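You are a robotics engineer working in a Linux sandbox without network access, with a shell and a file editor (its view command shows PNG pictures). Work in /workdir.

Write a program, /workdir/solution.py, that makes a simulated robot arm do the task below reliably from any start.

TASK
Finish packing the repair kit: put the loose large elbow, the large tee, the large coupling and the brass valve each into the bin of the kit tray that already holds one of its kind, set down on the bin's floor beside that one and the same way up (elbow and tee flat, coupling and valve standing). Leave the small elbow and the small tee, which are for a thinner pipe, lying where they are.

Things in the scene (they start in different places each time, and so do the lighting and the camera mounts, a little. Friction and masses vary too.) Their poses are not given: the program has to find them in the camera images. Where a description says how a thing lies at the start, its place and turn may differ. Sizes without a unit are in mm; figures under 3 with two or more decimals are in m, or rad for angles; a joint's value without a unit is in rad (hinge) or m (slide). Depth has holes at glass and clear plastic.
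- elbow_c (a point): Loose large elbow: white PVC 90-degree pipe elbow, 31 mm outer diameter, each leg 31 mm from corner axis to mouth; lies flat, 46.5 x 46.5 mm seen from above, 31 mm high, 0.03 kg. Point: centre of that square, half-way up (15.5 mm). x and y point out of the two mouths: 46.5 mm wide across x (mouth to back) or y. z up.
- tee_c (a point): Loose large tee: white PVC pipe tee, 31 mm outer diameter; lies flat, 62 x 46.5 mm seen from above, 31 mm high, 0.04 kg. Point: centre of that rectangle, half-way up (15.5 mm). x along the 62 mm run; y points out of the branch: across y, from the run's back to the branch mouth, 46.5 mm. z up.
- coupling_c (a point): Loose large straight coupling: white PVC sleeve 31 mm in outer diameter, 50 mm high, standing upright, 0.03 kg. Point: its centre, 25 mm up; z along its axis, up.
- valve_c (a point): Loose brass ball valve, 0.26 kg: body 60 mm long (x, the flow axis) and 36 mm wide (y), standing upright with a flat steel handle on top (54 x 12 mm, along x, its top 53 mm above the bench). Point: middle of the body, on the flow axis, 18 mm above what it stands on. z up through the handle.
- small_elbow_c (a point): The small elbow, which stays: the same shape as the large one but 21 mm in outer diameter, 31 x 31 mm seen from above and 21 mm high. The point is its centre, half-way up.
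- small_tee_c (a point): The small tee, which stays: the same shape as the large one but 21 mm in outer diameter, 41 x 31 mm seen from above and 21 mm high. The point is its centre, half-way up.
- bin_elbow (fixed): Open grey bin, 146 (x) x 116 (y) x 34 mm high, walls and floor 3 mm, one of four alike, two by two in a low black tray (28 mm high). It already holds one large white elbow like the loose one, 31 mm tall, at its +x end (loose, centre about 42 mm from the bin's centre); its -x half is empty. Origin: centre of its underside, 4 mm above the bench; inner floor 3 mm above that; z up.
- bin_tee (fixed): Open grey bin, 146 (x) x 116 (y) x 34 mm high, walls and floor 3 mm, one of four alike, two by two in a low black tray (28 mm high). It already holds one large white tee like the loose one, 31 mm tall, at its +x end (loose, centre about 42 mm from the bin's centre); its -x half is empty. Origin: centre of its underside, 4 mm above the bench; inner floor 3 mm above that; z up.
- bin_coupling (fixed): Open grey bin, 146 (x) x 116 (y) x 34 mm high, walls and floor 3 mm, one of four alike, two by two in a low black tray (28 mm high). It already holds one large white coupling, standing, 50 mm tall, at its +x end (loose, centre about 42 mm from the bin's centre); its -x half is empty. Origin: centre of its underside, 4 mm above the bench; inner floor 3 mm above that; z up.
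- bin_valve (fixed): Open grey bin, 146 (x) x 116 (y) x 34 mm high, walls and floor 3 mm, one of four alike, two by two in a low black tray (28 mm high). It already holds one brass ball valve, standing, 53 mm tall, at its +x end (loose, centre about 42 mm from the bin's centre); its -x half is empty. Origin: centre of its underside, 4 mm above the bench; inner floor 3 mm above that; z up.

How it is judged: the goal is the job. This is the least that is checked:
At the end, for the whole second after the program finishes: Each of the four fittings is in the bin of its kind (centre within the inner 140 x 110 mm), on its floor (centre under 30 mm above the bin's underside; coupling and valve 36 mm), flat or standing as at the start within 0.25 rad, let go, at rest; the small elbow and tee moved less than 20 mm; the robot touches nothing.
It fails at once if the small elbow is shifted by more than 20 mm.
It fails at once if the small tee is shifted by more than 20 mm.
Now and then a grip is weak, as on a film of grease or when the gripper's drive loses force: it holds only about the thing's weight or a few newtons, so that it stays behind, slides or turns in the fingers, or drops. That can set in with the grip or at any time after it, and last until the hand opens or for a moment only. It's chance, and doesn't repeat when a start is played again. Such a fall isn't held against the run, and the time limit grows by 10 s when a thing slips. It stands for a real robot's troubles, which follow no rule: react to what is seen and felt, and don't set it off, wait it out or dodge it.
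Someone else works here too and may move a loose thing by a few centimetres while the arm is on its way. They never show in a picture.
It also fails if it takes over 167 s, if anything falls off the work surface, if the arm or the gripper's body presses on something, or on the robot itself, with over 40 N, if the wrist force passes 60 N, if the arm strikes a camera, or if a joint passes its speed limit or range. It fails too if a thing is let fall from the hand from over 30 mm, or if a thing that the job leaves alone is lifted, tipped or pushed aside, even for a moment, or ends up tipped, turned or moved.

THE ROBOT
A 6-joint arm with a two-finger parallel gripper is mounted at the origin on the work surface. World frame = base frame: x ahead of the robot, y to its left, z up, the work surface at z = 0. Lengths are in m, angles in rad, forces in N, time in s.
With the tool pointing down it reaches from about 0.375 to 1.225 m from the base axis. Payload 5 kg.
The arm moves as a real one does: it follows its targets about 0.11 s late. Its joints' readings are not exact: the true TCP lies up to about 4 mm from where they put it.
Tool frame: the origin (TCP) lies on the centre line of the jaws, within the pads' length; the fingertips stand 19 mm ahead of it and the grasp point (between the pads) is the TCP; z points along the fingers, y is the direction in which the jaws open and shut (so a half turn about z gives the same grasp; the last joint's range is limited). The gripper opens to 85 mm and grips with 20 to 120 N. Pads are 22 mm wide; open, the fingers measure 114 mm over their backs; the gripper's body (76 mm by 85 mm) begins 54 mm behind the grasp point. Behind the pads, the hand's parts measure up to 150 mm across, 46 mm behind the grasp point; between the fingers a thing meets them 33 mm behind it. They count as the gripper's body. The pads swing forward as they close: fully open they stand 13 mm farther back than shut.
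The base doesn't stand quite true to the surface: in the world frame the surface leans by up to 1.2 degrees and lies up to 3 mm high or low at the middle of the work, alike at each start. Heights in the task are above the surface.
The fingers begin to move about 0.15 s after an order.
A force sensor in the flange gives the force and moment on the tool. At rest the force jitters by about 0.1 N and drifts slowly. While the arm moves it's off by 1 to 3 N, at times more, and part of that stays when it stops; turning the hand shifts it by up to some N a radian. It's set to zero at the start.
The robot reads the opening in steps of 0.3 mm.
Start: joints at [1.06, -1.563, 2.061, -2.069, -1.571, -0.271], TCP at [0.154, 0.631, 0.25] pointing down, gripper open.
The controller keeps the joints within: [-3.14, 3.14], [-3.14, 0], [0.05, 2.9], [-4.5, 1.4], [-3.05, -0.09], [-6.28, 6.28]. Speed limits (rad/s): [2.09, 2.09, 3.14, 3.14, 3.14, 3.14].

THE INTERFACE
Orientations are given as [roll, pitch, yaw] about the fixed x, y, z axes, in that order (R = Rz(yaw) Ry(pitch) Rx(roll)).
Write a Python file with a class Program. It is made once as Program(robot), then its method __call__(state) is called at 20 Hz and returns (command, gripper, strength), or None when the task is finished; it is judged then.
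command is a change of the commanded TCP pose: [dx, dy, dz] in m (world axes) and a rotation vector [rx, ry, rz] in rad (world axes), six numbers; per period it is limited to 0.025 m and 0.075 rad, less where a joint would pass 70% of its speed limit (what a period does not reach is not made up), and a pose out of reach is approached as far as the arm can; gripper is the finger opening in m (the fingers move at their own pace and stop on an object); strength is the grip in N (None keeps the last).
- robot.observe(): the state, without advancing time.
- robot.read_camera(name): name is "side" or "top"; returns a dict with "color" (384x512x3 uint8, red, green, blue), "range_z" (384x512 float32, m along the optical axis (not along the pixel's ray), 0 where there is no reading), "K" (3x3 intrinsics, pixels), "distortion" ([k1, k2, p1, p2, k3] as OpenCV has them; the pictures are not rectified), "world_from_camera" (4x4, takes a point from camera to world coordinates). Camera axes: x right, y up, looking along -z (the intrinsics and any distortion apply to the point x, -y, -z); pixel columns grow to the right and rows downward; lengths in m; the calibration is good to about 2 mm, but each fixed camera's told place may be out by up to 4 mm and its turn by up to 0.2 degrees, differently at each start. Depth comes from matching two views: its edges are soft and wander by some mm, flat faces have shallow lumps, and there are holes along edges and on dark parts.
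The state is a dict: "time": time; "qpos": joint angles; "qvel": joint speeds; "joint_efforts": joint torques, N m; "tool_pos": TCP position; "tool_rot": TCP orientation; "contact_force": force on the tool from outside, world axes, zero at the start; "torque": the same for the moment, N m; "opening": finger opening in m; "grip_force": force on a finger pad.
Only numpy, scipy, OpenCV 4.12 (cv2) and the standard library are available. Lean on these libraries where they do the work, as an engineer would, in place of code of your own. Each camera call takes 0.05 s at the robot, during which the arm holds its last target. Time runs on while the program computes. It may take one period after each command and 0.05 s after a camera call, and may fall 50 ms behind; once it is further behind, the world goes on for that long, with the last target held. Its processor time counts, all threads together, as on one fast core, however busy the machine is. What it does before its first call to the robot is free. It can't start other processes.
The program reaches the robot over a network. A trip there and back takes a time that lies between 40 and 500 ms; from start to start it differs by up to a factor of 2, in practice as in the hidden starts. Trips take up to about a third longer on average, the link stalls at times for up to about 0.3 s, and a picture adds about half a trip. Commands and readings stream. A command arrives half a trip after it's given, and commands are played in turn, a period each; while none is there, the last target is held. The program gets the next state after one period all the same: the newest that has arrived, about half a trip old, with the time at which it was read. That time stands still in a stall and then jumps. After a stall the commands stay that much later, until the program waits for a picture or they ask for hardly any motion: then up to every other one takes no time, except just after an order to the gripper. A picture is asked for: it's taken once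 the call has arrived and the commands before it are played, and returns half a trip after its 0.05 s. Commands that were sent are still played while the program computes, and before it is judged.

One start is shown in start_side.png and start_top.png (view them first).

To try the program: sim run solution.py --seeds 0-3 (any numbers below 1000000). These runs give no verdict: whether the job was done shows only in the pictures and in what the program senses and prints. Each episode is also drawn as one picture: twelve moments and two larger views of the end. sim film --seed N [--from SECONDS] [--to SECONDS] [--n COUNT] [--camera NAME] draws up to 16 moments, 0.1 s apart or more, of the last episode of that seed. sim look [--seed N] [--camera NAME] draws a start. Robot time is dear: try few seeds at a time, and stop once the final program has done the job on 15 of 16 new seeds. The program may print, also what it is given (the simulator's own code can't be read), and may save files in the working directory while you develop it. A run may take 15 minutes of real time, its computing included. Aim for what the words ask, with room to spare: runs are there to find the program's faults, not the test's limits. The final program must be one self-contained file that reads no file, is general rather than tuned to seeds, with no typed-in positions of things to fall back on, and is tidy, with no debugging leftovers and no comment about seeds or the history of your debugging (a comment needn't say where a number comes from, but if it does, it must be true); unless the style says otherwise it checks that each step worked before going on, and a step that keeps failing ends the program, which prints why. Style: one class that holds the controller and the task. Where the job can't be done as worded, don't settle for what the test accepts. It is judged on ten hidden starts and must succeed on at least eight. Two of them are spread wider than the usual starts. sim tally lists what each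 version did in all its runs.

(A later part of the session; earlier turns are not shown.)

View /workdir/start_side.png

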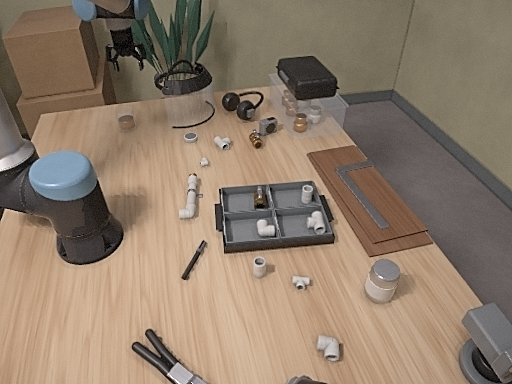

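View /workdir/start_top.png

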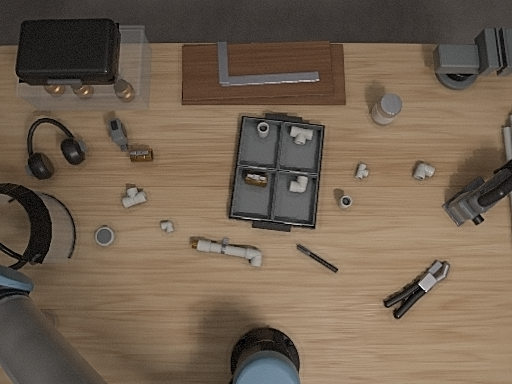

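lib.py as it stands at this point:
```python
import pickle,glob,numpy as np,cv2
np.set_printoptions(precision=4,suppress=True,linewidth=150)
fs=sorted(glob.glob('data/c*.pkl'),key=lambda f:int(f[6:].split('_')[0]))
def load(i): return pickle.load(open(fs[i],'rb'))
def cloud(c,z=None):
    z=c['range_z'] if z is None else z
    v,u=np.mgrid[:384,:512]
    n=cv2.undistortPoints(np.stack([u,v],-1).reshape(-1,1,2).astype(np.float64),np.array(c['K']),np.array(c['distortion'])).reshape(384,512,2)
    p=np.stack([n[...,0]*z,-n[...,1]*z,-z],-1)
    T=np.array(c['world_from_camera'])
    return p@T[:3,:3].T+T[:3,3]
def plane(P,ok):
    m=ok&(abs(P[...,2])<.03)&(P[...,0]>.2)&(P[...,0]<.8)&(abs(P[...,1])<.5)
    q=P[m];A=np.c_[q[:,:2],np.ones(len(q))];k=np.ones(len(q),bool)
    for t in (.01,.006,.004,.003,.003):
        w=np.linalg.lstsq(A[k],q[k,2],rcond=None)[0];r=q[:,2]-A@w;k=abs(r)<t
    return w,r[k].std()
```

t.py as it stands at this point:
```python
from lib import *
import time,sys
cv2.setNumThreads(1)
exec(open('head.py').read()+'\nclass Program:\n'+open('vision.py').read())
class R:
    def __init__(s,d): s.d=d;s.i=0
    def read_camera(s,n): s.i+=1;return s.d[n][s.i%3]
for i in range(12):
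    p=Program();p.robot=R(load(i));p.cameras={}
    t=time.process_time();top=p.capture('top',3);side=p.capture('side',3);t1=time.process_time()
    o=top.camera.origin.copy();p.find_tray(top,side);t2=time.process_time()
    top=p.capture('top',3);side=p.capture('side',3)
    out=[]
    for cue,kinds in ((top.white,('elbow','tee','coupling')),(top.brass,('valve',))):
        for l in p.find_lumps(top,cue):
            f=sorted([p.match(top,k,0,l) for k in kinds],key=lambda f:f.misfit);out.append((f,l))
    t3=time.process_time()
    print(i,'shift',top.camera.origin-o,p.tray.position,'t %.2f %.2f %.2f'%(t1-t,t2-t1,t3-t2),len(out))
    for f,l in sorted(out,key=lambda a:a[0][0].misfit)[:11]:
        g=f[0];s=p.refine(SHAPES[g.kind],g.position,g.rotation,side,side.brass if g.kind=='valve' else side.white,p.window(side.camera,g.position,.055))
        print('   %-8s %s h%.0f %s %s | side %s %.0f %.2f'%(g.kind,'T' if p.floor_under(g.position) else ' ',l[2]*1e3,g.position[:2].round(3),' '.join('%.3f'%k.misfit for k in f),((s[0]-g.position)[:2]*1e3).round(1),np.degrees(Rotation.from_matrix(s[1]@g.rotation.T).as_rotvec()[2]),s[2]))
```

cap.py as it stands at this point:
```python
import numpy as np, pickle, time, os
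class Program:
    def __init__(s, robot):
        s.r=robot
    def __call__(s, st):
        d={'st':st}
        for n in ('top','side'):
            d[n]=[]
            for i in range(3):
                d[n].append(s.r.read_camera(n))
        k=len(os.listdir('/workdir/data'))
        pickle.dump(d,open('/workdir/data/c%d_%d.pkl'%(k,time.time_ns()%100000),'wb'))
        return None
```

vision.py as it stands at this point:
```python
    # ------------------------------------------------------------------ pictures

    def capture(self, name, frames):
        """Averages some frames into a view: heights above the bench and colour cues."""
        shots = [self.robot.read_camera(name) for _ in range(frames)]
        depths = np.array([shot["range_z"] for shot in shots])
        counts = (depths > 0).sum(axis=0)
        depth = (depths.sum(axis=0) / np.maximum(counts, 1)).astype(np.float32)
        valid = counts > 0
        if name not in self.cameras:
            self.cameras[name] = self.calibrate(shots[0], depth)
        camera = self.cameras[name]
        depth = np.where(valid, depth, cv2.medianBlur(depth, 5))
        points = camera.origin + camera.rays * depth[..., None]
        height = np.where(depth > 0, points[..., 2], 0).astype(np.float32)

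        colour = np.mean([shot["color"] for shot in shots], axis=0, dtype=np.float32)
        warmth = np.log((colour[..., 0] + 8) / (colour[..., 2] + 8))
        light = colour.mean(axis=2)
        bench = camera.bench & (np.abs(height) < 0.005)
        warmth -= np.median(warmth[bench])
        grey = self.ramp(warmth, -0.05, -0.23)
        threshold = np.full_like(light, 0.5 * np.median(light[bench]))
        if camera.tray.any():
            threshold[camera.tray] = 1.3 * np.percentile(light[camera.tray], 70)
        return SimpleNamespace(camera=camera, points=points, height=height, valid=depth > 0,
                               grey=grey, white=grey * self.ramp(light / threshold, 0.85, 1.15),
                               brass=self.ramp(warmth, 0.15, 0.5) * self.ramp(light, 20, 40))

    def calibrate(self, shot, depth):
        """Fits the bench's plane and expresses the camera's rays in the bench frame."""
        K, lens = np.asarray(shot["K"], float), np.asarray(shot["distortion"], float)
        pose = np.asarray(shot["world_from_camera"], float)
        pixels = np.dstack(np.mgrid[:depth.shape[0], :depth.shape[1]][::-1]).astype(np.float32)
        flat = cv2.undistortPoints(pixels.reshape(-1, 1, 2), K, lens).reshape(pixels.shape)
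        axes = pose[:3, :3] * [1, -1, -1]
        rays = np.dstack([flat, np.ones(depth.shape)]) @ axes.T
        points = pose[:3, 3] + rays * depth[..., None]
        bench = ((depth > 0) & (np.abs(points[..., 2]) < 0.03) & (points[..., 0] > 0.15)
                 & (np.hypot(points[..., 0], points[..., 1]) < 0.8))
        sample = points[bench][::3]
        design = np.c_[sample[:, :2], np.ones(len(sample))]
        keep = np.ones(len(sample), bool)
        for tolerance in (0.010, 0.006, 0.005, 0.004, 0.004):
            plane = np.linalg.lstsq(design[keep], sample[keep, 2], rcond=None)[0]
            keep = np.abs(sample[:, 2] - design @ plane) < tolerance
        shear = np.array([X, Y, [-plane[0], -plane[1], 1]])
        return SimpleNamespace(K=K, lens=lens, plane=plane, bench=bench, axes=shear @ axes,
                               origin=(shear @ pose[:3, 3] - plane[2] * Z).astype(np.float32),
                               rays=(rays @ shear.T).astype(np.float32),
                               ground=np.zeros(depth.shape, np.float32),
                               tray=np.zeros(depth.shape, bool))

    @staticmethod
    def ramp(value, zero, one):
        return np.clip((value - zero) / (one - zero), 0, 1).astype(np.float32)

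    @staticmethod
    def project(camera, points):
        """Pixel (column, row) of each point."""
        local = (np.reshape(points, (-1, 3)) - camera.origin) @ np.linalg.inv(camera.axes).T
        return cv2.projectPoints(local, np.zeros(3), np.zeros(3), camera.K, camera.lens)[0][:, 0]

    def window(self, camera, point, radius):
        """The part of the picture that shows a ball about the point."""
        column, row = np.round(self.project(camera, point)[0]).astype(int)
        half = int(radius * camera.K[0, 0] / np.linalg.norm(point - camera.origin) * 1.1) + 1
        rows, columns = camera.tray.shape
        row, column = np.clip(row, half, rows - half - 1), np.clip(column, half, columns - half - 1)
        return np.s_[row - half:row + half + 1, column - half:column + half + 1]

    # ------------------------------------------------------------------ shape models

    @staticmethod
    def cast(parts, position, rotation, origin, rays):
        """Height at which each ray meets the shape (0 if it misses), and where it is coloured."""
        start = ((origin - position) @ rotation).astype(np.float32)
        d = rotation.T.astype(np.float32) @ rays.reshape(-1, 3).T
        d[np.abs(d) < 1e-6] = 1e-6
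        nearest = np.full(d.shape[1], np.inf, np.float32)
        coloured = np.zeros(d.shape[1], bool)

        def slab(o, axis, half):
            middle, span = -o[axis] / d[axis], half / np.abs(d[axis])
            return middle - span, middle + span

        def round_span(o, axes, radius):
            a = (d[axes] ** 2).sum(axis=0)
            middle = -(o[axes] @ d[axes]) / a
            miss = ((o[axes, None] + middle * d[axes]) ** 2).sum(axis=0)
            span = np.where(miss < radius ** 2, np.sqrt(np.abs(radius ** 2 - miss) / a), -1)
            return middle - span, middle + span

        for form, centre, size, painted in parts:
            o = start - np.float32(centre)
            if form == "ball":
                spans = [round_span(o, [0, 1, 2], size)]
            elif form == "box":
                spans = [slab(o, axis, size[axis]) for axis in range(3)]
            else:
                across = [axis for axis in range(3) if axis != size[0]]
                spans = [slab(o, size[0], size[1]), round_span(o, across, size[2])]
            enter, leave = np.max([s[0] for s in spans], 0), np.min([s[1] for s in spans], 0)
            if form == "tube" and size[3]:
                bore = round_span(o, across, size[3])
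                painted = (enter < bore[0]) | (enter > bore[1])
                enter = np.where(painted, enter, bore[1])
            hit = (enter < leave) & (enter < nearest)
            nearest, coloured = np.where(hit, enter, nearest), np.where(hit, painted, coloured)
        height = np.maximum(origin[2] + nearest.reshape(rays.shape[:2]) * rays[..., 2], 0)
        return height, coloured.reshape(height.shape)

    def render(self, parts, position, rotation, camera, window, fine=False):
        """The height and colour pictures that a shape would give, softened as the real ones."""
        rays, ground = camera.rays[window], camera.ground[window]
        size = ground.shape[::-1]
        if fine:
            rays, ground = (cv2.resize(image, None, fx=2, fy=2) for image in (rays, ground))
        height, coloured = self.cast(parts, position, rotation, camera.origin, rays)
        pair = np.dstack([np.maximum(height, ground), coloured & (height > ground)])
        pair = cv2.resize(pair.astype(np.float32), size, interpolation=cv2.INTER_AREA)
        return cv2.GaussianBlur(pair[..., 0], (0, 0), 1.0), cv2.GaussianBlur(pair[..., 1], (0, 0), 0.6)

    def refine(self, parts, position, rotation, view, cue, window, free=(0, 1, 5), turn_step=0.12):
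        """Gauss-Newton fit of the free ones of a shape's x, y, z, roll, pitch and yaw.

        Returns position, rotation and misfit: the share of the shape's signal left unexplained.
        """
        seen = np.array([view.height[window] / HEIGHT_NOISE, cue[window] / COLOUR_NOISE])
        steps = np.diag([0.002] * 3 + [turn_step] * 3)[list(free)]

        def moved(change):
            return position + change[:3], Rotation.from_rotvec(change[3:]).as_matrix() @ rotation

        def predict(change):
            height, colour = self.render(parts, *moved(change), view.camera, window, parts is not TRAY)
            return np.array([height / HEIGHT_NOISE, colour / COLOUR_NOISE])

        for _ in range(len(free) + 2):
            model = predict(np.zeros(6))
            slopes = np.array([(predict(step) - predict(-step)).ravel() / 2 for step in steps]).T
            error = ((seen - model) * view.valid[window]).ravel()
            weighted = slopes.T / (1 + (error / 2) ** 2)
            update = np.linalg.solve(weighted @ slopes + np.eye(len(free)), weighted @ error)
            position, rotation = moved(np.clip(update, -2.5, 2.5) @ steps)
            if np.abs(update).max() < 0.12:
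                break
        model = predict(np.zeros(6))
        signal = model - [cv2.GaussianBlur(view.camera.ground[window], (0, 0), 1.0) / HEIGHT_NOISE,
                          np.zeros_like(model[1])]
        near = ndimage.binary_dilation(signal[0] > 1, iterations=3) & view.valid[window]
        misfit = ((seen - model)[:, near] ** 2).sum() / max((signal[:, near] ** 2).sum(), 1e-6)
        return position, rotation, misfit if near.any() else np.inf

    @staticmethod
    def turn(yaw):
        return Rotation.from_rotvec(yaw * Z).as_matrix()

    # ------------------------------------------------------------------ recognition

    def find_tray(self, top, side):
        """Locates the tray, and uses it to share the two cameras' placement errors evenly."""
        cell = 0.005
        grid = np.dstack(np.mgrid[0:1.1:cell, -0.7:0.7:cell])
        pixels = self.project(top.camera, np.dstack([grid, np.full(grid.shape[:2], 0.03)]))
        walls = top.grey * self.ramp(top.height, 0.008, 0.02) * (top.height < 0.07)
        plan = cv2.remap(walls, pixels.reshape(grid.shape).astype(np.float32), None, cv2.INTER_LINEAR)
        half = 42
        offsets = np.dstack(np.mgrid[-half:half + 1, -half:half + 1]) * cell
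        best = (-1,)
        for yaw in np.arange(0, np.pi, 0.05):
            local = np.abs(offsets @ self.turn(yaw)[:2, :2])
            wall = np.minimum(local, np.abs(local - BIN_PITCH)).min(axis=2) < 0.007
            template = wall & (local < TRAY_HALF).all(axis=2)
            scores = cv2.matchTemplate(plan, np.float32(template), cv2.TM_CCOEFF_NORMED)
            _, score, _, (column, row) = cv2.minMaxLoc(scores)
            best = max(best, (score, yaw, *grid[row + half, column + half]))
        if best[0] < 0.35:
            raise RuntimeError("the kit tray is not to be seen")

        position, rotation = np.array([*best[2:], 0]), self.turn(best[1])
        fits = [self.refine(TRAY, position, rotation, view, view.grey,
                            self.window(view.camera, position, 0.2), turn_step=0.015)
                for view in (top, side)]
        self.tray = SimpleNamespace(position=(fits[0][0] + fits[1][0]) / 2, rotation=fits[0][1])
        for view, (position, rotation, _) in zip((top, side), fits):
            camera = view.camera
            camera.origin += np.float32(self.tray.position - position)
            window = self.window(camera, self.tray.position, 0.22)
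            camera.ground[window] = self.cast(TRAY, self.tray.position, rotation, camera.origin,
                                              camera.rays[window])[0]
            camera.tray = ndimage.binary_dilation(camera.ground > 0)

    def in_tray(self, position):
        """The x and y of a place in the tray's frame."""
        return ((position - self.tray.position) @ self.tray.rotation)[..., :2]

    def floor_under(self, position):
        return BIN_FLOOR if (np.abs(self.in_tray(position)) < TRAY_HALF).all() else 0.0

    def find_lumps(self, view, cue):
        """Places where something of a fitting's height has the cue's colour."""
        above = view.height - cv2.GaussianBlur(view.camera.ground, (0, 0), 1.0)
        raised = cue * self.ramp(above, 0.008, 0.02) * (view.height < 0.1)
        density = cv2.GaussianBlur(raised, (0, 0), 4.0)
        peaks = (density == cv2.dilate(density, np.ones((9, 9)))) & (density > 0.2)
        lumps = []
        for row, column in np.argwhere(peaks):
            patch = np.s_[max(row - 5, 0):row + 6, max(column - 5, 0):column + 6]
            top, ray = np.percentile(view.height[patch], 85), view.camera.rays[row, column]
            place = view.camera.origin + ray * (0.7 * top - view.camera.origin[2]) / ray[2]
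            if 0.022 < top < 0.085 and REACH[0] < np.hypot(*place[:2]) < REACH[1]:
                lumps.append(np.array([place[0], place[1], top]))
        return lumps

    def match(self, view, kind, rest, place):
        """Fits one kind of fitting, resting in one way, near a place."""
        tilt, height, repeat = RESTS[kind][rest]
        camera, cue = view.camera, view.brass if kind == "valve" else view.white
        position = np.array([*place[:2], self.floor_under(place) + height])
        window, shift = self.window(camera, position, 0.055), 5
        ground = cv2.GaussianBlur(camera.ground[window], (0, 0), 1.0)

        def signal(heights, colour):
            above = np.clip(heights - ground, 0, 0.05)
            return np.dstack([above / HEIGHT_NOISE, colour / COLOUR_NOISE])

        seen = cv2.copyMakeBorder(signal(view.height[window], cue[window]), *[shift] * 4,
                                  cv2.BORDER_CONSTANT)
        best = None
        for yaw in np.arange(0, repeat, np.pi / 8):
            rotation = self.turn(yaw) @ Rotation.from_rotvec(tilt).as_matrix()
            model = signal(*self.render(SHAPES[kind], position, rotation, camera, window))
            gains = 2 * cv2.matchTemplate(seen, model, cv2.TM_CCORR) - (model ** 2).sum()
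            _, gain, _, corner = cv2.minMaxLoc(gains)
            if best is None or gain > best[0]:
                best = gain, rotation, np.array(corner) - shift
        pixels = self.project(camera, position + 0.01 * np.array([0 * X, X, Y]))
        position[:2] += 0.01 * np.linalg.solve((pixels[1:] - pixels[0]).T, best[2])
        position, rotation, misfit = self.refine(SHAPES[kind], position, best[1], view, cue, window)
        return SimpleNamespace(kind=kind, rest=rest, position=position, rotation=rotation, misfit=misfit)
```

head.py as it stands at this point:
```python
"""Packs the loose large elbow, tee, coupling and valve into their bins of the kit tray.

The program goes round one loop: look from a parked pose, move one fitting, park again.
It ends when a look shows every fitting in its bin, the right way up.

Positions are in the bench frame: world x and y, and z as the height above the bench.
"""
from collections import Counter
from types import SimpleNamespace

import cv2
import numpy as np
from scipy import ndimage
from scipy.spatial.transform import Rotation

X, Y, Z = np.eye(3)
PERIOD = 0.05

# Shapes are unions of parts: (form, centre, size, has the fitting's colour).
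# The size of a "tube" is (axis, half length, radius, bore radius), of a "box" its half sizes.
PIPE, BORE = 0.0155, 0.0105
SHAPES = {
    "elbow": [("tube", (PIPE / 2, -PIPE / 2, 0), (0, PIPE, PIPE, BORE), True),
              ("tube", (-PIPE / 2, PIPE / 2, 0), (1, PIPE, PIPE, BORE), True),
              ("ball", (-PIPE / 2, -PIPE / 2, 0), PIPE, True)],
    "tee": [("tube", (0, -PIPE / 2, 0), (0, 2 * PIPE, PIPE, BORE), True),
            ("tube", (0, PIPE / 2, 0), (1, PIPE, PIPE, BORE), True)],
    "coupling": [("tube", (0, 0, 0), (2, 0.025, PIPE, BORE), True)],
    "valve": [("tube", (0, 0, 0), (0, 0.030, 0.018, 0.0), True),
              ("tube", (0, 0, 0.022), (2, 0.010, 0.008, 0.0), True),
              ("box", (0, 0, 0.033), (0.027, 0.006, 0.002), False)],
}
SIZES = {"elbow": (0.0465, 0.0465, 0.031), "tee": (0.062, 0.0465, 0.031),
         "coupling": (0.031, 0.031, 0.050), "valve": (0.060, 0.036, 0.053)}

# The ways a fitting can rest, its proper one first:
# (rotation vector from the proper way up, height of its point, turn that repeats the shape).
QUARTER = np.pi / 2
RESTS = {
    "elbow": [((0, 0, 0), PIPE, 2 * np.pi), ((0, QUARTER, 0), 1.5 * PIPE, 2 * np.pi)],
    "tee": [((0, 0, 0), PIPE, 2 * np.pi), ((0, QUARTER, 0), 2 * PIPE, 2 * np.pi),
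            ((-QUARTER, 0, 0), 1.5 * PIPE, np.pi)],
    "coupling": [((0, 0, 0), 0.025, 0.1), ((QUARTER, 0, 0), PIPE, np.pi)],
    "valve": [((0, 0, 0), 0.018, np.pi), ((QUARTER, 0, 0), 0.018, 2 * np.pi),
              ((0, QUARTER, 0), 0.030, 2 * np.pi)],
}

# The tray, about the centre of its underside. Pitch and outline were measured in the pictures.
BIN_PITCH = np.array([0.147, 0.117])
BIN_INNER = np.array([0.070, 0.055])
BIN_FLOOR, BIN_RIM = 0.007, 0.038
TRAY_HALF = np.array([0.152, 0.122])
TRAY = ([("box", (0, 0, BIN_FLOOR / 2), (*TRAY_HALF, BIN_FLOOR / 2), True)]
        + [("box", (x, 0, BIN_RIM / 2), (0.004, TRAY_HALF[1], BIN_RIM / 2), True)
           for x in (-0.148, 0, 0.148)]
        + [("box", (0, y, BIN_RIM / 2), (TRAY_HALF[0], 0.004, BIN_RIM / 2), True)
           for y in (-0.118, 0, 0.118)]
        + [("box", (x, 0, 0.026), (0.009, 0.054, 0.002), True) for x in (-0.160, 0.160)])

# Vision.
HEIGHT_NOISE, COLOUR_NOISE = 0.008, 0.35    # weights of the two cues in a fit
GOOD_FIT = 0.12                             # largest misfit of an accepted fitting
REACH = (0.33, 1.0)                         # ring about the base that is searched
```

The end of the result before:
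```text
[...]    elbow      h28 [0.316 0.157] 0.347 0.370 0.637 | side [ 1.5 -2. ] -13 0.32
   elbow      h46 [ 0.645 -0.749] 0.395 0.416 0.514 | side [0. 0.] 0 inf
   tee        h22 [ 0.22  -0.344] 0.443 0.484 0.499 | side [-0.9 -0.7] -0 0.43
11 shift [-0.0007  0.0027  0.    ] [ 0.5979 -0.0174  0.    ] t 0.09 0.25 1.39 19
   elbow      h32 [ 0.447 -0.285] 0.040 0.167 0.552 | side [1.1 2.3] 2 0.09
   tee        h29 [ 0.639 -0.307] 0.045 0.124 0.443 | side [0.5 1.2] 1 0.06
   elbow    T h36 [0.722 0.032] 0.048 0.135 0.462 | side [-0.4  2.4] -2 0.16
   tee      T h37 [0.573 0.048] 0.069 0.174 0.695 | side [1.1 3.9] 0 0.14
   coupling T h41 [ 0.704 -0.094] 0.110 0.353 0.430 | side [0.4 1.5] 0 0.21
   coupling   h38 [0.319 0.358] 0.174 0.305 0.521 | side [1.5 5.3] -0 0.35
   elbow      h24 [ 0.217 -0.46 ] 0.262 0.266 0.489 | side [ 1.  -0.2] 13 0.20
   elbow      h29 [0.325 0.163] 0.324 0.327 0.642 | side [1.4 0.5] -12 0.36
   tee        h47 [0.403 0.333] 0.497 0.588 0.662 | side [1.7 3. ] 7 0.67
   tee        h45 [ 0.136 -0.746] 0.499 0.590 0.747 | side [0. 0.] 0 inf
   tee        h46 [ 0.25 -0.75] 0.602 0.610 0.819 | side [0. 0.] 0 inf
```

```bash
cd /workdir; cat > t2.py <<'E'
from lib import *
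import time,sys
exec(open('head.py').read()+'\nclass Program:\n'+open('vision.py').read())
class R:
    def __init__(s,d): s.d=d;s.i=0
    def read_camera(s,n): s.i+=1;return s.d[n][s.i%3]
rows=[]
def cm(a): return cv2.applyColorMap(np.clip(a/.06*255,0,255).astype(np.uint8),cv2.COLORMAP_TURBO)
def g(a): return np.repeat((a*255).astype(np.uint8)[...,None],3,2)
for i in (4,5,8):
    d=load(i);p=Program();p.robot=R(d);p.cameras={}
    top=p.capture('top',3);side=p.capture('side',3);p.find_tray(top,side)
    top=p.capture('top',3);side=p.capture('side',3)
    out=[]
    for cue,kinds in ((top.white,('elbow','tee','coupling')),(top.brass,('valve',))):
        for l in p.find_lumps(top,cue):
            out.append(min([p.match(top,k,0,l) for k in kinds],key=lambda f:f.misfit))
    for f in out:
        if f.misfit>.24 or not(f.kind in('valve','coupling') or p.floor_under(f.position)): continue
        r=[]
        for n,v in (('top',top),('side',side)):
            w=p.window(v.camera,f.position,.045);h,c=p.render(SHAPES[f.kind],f.position,f.rotation,v.camera,w,True)
            r+=[cv2.resize(a,(130,130),interpolation=cv2.INTER_NEAREST) for a in (d[n][0]['color'][w][...,::-1],cm(v.height[w]),cm(h),g((v.brass if f.kind=='valve' else v.white)[w]),g(c))]
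        rows.append(np.hstack(r))
cv2.imwrite('m.png',np.vstack(rows))
E
python3 t2.py
```

View /workdir/m.png

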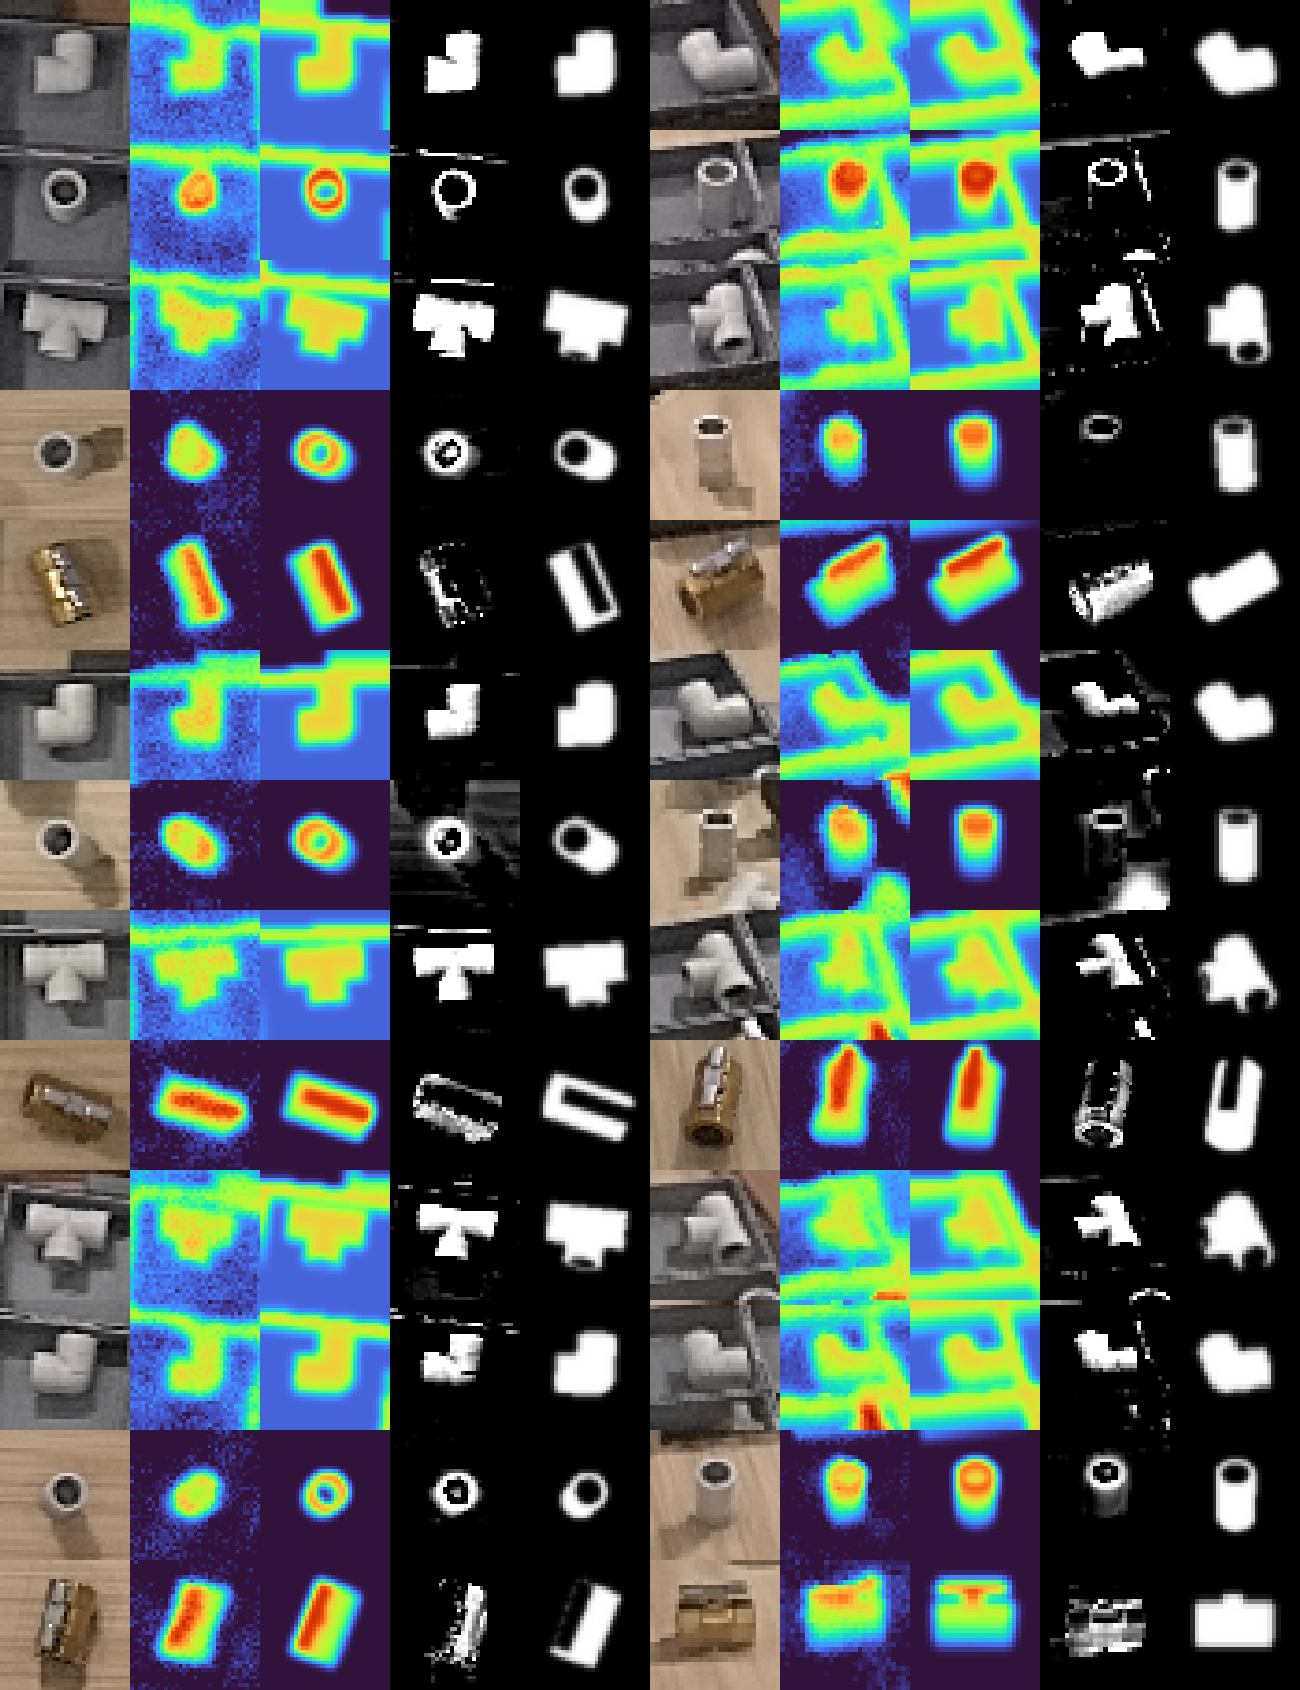

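```bash
cd /workdir; python3 - <<'E'
s=open('vision.py').read()
a=s.index("    @staticmethod\n    def cast");b=s.index("    def refine")
s=s[:a]+'''    @staticmethod
    def cast(parts, position, rotation, origin, rays):
        """Height at which each ray meets a shape (0 if it misses), and the colour cue there.

        The cue fades on steep faces, which lie in shade and take on the colour of the bench.
        """
        start = ((origin - position) @ rotation).astype(np.float32)
        up = rotation[2].astype(np.float32)
        d = rotation.T.astype(np.float32) @ rays.reshape(-1, 3).T
        d[np.abs(d) < 1e-6] = 1e-6
        nearest = np.full(d.shape[1], np.inf, np.float32)
        cue = np.zeros(d.shape[1], np.float32)

        def flat_span(o, axis, half):
            """Where the rays enter and leave a slab, and how far the entry face looks up."""
            middle, span = -o[axis] / d[axis], half / np.abs(d[axis])
            return middle - span, middle + span, -np.sign(d[axis]) * up[axis]

        def round_span(o, axes, radius):
            """The same for an endless cylinder (two axes) or a ball (three)."""
            a = (d[axes] ** 2).sum(axis=0)
            middle = -(o[axes] @ d[axes]) / a
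            miss = ((o[axes, None] + middle * d[axes]) ** 2).sum(axis=0)
            span = np.where(miss < radius ** 2, np.sqrt(np.abs(radius ** 2 - miss) / a), -1)
            normal = (o[axes, None] + (middle - span) * d[axes]) / radius
            return middle - span, middle + span, up[axes] @ normal

        for form, centre, size, coloured in parts:
            o = start - np.float32(centre)
            if form == "ball":
                spans = [round_span(o, [0, 1, 2], size)]
            elif form == "box":
                spans = [flat_span(o, axis, size[axis]) for axis in range(3)]
            else:
                across = [axis for axis in range(3) if axis != size[0]]
                spans = [flat_span(o, size[0], size[1]), round_span(o, across, size[2])]
            enter, leave, facing = spans[0]
            for near, far, face in spans[1:]:
                facing = np.where(near > enter, face, facing)
                enter, leave = np.maximum(enter, near), np.minimum(leave, far)
            hit = enter < leave
            if form == "tube" and size[3]:
                near, far, _ = round_span(o, across, size[3])
                in_bore = (near < enter) & (enter < far)
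                enter, facing = enter + BORE_DEPTH * in_bore, np.where(in_bore, -1, facing)
            hit &= enter < nearest
            nearest = np.where(hit, enter, nearest)
            cue = np.where(hit, coloured * np.clip(0.2 + 1.5 * facing, 0, 1), cue)
        height = np.maximum(origin[2] + nearest.reshape(rays.shape[:2]) * rays[..., 2], 0)
        return height, cue.reshape(height.shape)

    def render(self, parts, position, rotation, camera, window, fine=False):
        """The height and cue pictures that a shape would give, softened as the real ones are."""
        rays, ground = camera.rays[window], camera.ground[window]
        size = ground.shape[::-1]
        if fine:
            rays, ground = (cv2.resize(image, None, fx=2, fy=2) for image in (rays, ground))
        height, cue = self.cast(parts, position, rotation, camera.origin, rays)
        pair = np.dstack([np.maximum(height, ground), cue * (height > ground)])
        pair = cv2.resize(pair.astype(np.float32), size, interpolation=cv2.INTER_AREA)
        return self.soften(pair[..., 0]), cv2.GaussianBlur(pair[..., 1], (0, 0), 0.6)

    @staticmethod
    def soften(height):
        return cv2.GaussianBlur(height, (0, 0), DEPTH_BLUR)

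'''+s[b:]
s=s.replace("cv2.GaussianBlur(view.camera.ground[window], (0, 0), 1.0)","self.soften(view.camera.ground[window])").replace("cv2.GaussianBlur(view.camera.ground, (0, 0), 1.0)","self.soften(view.camera.ground)").replace("cv2.GaussianBlur(camera.ground[window], (0, 0), 1.0)","self.soften(camera.ground[window])")
s=s.replace("1.3 * np.percentile","1.2 * np.percentile")
s=s.replace("""        return SimpleNamespace(camera=camera, points=points, height=height, valid=depth > 0,
                               grey=grey, white=grey * self.ramp(light / threshold, 0.85, 1.15),
                               brass=self.ramp(warmth, 0.15, 0.5) * self.ramp(light, 20, 40))""",
"""        white = grey * self.ramp(light / threshold, 0.85, 1.15)
        brass = self.ramp(warmth + 0.15 * camera.tray, 0.05, 0.35) * self.ramp(light, 15, 35)
        brass *= self.ramp(height, 0.004, 0.012)
        return SimpleNamespace(camera=camera, points=points, height=height, valid=depth > 0,
                               grey=grey, white=cv2.GaussianBlur(white, (0, 0), 0.6),
                               brass=cv2.GaussianBlur(brass, (0, 0), 0.6))""")
s=s.replace("cv2.GaussianBlur(pair[..., 1], (0, 0), 0.6)","cv2.GaussianBlur(pair[..., 1], (0, 0), 0.8)").replace("(density > 0.2)","(density > 0.12)")
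open('vision.py','w').write(s)
s=open('head.py').read()
s=s.replace("GOOD_FIT","DEPTH_BLUR = 1.2                            # softness of depth edges, pixels\nBORE_DEPTH = 0.014                          # how deep a bore looks to the depth camera\nGOOD_FIT").replace("0.025, PIPE, BORE)","0.025, PIPE, BORE)")
open('head.py','w').write(s)
E
sed -i 's/\[:11\]/[:10]/' t.py; OMP_NUM_THREADS=1 OPENBLAS_NUM_THREADS=1 python3 t.py
```

```text
0 shift [ 0.0015 -0.0049  0.    ] [0.5409 0.0149 0.    ] t 0.11 0.39 1.95 22
   elbow      h29 [0.485 0.274] 0.024 0.098 0.500 | side [1.8 0.2] 3 0.02
   tee        h29 [0.363 0.343] 0.025 0.190 0.682 | side [0.9 2.5] -1 0.04
   valve    T h53 [ 0.665 -0.018] 0.026 | side [0.6 0. ] 2 0.04
   tee      T h36 [0.644 0.092] 0.048 0.098 0.587 | side [1.4 3. ] 1 0.04
   valve      h44 [ 0.628 -0.333] 0.051 | side [ 1.  -2.8] 1 0.05
   elbow    T h39 [0.499 0.075] 0.054 0.119 0.470 | side [-0.8  1.6] -2 0.06
   coupling T h42 [ 0.52  -0.053] 0.060 0.315 0.396 | side [2.1 1.4] 0 0.08
   coupling   h35 [ 0.28  -0.318] 0.065 0.307 0.476 | side [1.8 0.1] -0 0.04
   tee        h25 [ 0.293 -0.742] 0.177 0.417 1.347 | side [0. 0.] 0 inf
   elbow      h23 [ 0.276 -0.404] 0.225 0.248 0.556 | side [-0.7 -2.7] -5 0.25
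1 shift [-0.0016 -0.0015  0.    ] [ 0.5813 -0.0158  0.    ] t 0.10 0.41 2.02 24
   tee        h31 [ 0.407 -0.216] 0.018 0.142 0.757 | side [ 0.  -3.3] 1 0.02
   elbow      h29 [0.525 0.246] 0.023 0.139 0.460 | side [ 1.6 -0.4] -5 0.07
   valve    T h54 [0.561 0.044] 0.033 | side [ 0.  -2.3] -0 0.07
   valve      h44 [0.468 0.34 ] 0.034 | side [-1.6 -4.7] 0 0.08
   elbow    T h37 [0.707 0.023] 0.051 0.112 0.484 | side [0.9 2.2] 2 0.04
   coupling   h37 [ 0.352 -0.291] 0.058 0.278 0.398 | side [ 0.4 -3.3] 0 0.03
   tee      T h35 [ 0.685 -0.089] 0.064 0.119 0.535 | side [ 0.6 -0.2] 0 0.06
   coupling T h42 [ 0.539 -0.067] 0.094 0.345 0.399 | side [ 2.  -1.4] -0 0.06
   elbow      h29 [0.36  0.039] 0.137 0.220 0.595 | side [-0.2 -1.5] 1 0.15
   elbow      h30 [0.345 0.17 ] 0.307 0.340 0.512 | side [-1.  -5.7] -13 0.36
2 shift [-0.001   0.0003  0.    ] [0.5071 0.0161 0.    ] t 0.10 0.40 2.10 24
   elbow      h31 [ 0.45 -0.37] 0.020 0.096 0.522 | side [ 1.4 -0.3] -1 0.04
   tee        h29 [ 0.488 -0.204] 0.027 0.170 0.653 | side [ 1.3 -0.6] 1 0.03
   valve      h44 [ 0.632 -0.223] 0.031 | side [ 1.4 -5.4] -0 0.04
   valve    T h55 [0.486 0.077] 0.069 | side [-0.7 -3.2] -0 0.07
   tee      T h36 [0.631 0.059] 0.073 0.121 0.599 | side [1.1 1.1] 2 0.13
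   elbow    T h37 [ 0.469 -0.033] 0.075 0.154 0.478 | side [1.8 3.1] 4 0.21
   coupling   h34 [0.492 0.309] 0.089 0.369 0.506 | side [-1.7  3.2] 0 0.03
   coupling T h41 [ 0.612 -0.057] 0.094 0.341 0.416 | side [1.6 2.6] 0 0.05
   elbow      h23 [ 0.263 -0.4  ] 0.217 0.256 0.577 | side [-1.  -3.6] 9 0.25
   tee        h34 [ 0.177 -0.742] 0.233 0.313 0.850 | side [0. 0.] 0 inf
3 shift [ 0.0002 -0.0001  0.    ] [ 0.5938 -0.0034  0.    ] t 0.09 0.34 1.27 17
   tee        h30 [0.331 0.362] 0.018 0.193 0.705 | side [-0.9  1. ] 0 0.11
   valve      h48 [0.585 0.338] 0.039 | side [0.5 3. ] 1 0.08
   elbow    T h37 [ 0.551 -0.06 ] 0.040 0.113 0.522 | side [1.5 3.1] 1 0.05
   valve    T h51 [ 0.699 -0.075] 0.045 | side [-1.2 -0.4] -1 0.06
   elbow      h28 [ 0.531 -0.474] 0.052 0.135 0.499 | side [2.1 1.8] -2 0.03
   tee      T h39 [0.572 0.068] 0.053 0.114 0.582 | side [2.1 1.9] 2 0.09
   coupling T h42 [0.718 0.037] 0.067 0.272 0.389 | side [0.3 4.6] 0 0.09
   coupling   h35 [ 0.332 -0.305] 0.074 0.268 0.403 | side [2.8 1.8] -0 0.07
   elbow      h24 [ 0.241 -0.39 ] 0.230 0.244 0.507 | side [ 0.9 -2.2] 16 0.24
   valve      h30 [0.301 0.147] 0.287 | side [  1.5 -12. ] -3 0.40
4 shift [0.     0.0007 0.    ] [0.5875 0.0175 0.    ] t 0.09 0.36 1.98 25
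   elbow      h29 [0.468 0.249] 0.018 0.090 0.560 | side [0.3 2.8] -3 0.03
   valve    T h54 [0.707 0.064] 0.034 | side [ 2.8 -1.6] 2 0.07
   tee        h30 [ 0.424 -0.319] 0.037 0.139 0.650 | side [ 1.3 -3.7] -2 0.03
   tee      T h38 [ 0.55  -0.033] 0.040 0.128 0.645 | side [2.6 1.4] 1 0.08
   elbow    T h37 [ 0.698 -0.055] 0.054 0.136 0.441 | side [3.8 1.9] 2 0.08
   valve      h45 [ 0.466 -0.165] 0.063 | side [ 5.2 -5.5] 2 0.05
   coupling   h38 [0.449 0.431] 0.086 0.205 0.355 | side [-1.2  2.2] -0 0.07
   coupling T h44 [0.561 0.073] 0.097 0.355 0.414 | side [1.6 1.3] -0 0.05
   elbow      h24 [ 0.257 -0.39 ] 0.222 0.248 0.545 | side [-1.1 -5.2] 10 0.23
   tee        h36 [ 0.354 -0.741] 0.271 0.400 0.856 | side [0. 0.] 0 inf
5 shift [0.0004 0.0004 0.    ] [ 0.5173 -0.0232  0.    ] t 0.10 0.38 1.64 21
   elbow      h30 [0.446 0.233] 0.025 0.087 0.517 | side [0.8 1.9] -0 0.03
   valve      h48 [ 0.32  -0.287] 0.027 | side [0.  1.5] -3 0.04
   valve    T h56 [ 0.488 -0.082] 0.041 | side [-0.8 -0.2] 2 0.04
   tee        h29 [0.538 0.375] 0.067 0.160 0.632 | side [ 3.3 -0.8] -3 0.06
   tee      T h36 [0.484 0.038] 0.075 0.157 0.652 | side [1.3 2.8] -3 0.11
   coupling T h43 [ 0.635 -0.081] 0.076 0.354 0.450 | side [-0.5 -1.1] -0 0.11
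   elbow    T h38 [0.633 0.038] 0.082 0.184 0.376 | side [1.3 2.4] 0 0.16
   coupling   h39 [0.53  0.462] 0.087 0.215 0.319 | side [ 0.  -0.1] 1 0.07
   tee        h23 [ 0.634 -0.746] 0.201 0.256 1.378 | side [0. 0.] 0 inf
   elbow      h22 [ 0.211 -0.394] 0.246 0.276 0.583 | side [-2.6 -1.3] -1 0.23
6 shift [-0.0002 -0.001   0.    ] [ 0.5192 -0.0154  0.    ] t 0.11 0.35 1.76 22
   tee        h29 [ 0.412 -0.245] 0.020 0.109 0.700 | side [ 0.1 -2.4] -2 0.06
   elbow      h31 [ 0.509 -0.298] 0.026 0.105 0.463 | side [1.9 0.4] -5 0.06
   elbow    T h35 [0.627 0.054] 0.045 0.124 0.477 | side [1.  3.1] -3 0.06
   valve      h45 [0.436 0.195] 0.047 | side [ 0.3 -0.5] 4 0.06
   valve    T h52 [ 0.494 -0.08 ] 0.060 | side [-1.6 -1.2] -5 0.06
   coupling T h45 [ 0.642 -0.065] 0.069 0.292 0.358 | side [0.7 3.1] 0 0.16
   tee      T h37 [0.481 0.038] 0.081 0.132 0.643 | side [-0.9  0.8] -0 0.07
   coupling   h35 [0.457 0.326] 0.094 0.261 0.391 | side [0.9 6.5] -0 0.24
   elbow      h23 [ 0.214 -0.451] 0.223 0.239 0.535 | side [-1.4 -3. ] 13 0.22
   tee        h36 [ 0.11  -0.746] 0.271 0.342 0.767 | side [0. 0.] 0 inf
7 shift [0.0017 0.0019 0.    ] [0.5077 0.0023 0.    ] t 0.08 0.28 1.70 21
   tee        h31 [ 0.599 -0.22 ] 0.022 0.169 0.668 | side [ 0.6 -2.9] -0 0.11
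   elbow    T h37 [ 0.473 -0.053] 0.038 0.123 0.545 | side [-0.1  1.2] 0 0.05
   elbow      h29 [0.439 0.256] 0.042 0.141 0.468 | side [0.1 4.1] -2 0.03
   valve      h45 [ 0.377 -0.28 ] 0.046 | side [-0.8 -1.2] -1 0.04
   tee      T h36 [ 0.621 -0.057] 0.072 0.139 0.572 | side [1.5 2.6] -1 0.04
   coupling T h44 [0.627 0.053] 0.073 0.327 0.428 | side [0.  0.1] -0 0.09
   valve    T h54 [0.481 0.062] 0.073 | side [-0.5 -0.2] -2 0.08
   coupling   h36 [0.528 0.386] 0.111 0.212 0.367 | side [0.8 3.4] 0 0.13
   elbow      h24 [ 0.215 -0.445] 0.225 0.280 0.522 | side [-4.1 -1.3] 7 0.23
   tee        h24 [ 0.268 -0.742] 0.228 0.340 1.356 | side [0. 0.] 0 inf
8 shift [-0.0011  0.0008  0.    ] [0.5783 0.0218 0.    ] t 0.09 0.35 1.45 18
   tee        h30 [0.589 0.282] 0.026 0.181 0.628 | side [0.6 3.6] 2 0.04
   elbow      h29 [0.477 0.219] 0.034 0.136 0.508 | side [-0.8  1.4] 4 0.12
   valve      h45 [0.488 0.365] 0.035 | side [ 0.5 -2.9] 18 0.10
   valve    T h53 [ 0.541 -0.037] 0.042 | side [ 1.1 -0.9] 1 0.07
   tee      T h37 [0.701 0.074] 0.067 0.112 0.468 | side [0.3 1.7] -1 0.06
   coupling   h36 [ 0.437 -0.17 ] 0.068 0.257 0.383 | side [1.1 0.4] 0 0.03
   coupling T h43 [ 0.688 -0.051] 0.085 0.340 0.455 | side [0.7 1.7] -0 0.07
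   elbow    T h35 [0.555 0.078] 0.113 0.184 0.439 | side [-0.   3.6] -5 0.10
   tee        h24 [ 0.228 -0.46 ] 0.230 0.257 0.623 | side [1.3 0.2] 2 0.28
   elbow      h30 [0.334 0.132] 0.285 0.335 0.490 | side [ 2.7 -3.6] -10 0.36
9 shift [-0.0034  0.0009  0.    ] [ 0.5951 -0.012   0.    ] t 0.10 0.35 1.64 20
   valve      h46 [0.389 0.279] 0.030 | side [-3.2 -3.5] 2 0.09
   elbow      h28 [ 0.547 -0.254] 0.032 0.182 0.466 | side [ 0.7 -1.4] -4 0.04
   valve    T h53 [0.556 0.039] 0.032 | side [-1.5 -1.7] 0 0.04
   tee        h26 [0.638 0.174] 0.051 0.134 0.649 | side [-0.6  0.6] -2 0.08
   tee      T h37 [ 0.57  -0.073] 0.060 0.115 0.651 | side [-1.3  1.3] 2 0.05
   elbow    T h38 [ 0.719 -0.051] 0.063 0.149 0.361 | side [-2.7  2.4] 2 0.08
   coupling T h43 [0.703 0.061] 0.070 0.269 0.359 | side [-1.5  2. ] -0 0.05
   coupling   h37 [ 0.495 -0.218] 0.094 0.251 0.411 | side [-0.6  0.1] 0 0.04
   elbow      h25 [ 0.265 -0.445] 0.234 0.242 0.569 | side [-1.  -1.1] 8 0.24
   valve      h26 [0.293 0.142] 0.363 | side [  0.4 -14.1] -13 0.40
10 shift [0.002  0.0006 0.    ] [0.5116 0.0329 0.    ] t 0.09 0.39 1.63 20
   valve    T h54 [ 0.614 -0.05 ] 0.029 | side [ 1.5 -0.9] 2 0.08
   elbow    T h39 [0.637 0.07 ] 0.031 0.084 0.524 | side [0.6 1. ] 1 0.03
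   elbow      h29 [0.414 0.306] 0.033 0.142 0.459 | side [-0.6  2.3] 3 0.03
   tee      T h35 [ 0.468 -0.014] 0.038 0.134 0.674 | side [1.4 2.2] 2 0.07
   coupling   h36 [ 0.292 -0.328] 0.042 0.271 0.412 | side [-0.1 -0.2] 0 0.05
   valve      h42 [ 0.577 -0.369] 0.048 | side [0.2 0.7] 4 0.05
   tee        h28 [0.526 0.379] 0.053 0.160 0.578 | side [1.5 1.4] 1 0.05
   coupling T h41 [0.491 0.094] 0.064 0.298 0.383 | side [1.8 1. ] -0 0.15
   elbow      h23 [ 0.256 -0.405] 0.220 0.271 0.542 | side [ 0.3 -1.5] 19 0.23
   elbow      h28 [0.316 0.157] 0.329 0.358 0.480 | side [ 1.7 -1.5] -13 0.35
11 shift [-0.0009  0.0027  0.    ] [ 0.5975 -0.0173  0.    ] t 0.09 0.32 2.07 24
   elbow    T h36 [0.721 0.032] 0.025 0.085 0.531 | side [-0.2  2.3] -1 0.05
   tee      T h37 [0.572 0.048] 0.034 0.152 0.657 | side [1.5 2.8] 2 0.05
   elbow      h32 [ 0.446 -0.284] 0.036 0.143 0.511 | side [1.6 1.7] 3 0.05
   valve      h44 [0.407 0.329] 0.038 | side [ 1.8 -1.2] -5 0.06
   tee        h29 [ 0.638 -0.307] 0.043 0.127 0.552 | side [ 1.1 -0.2] 1 0.03
   valve    T h53 [ 0.556 -0.076] 0.052 | side [1.7 0.6] 1 0.05
   coupling   h38 [0.319 0.357] 0.062 0.259 0.503 | side [2.2 4.3] -0 0.16
   coupling T h41 [ 0.702 -0.094] 0.133 0.253 0.354 | side [1.4 0.4] 0 0.07
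   elbow      h24 [ 0.217 -0.458] 0.216 0.233 0.573 | side [ 1.4 -2. ] 18 0.20
   elbow      h29 [0.325 0.163] 0.310 0.319 0.498 | side [ 1.  -0.1] -12 0.36
```

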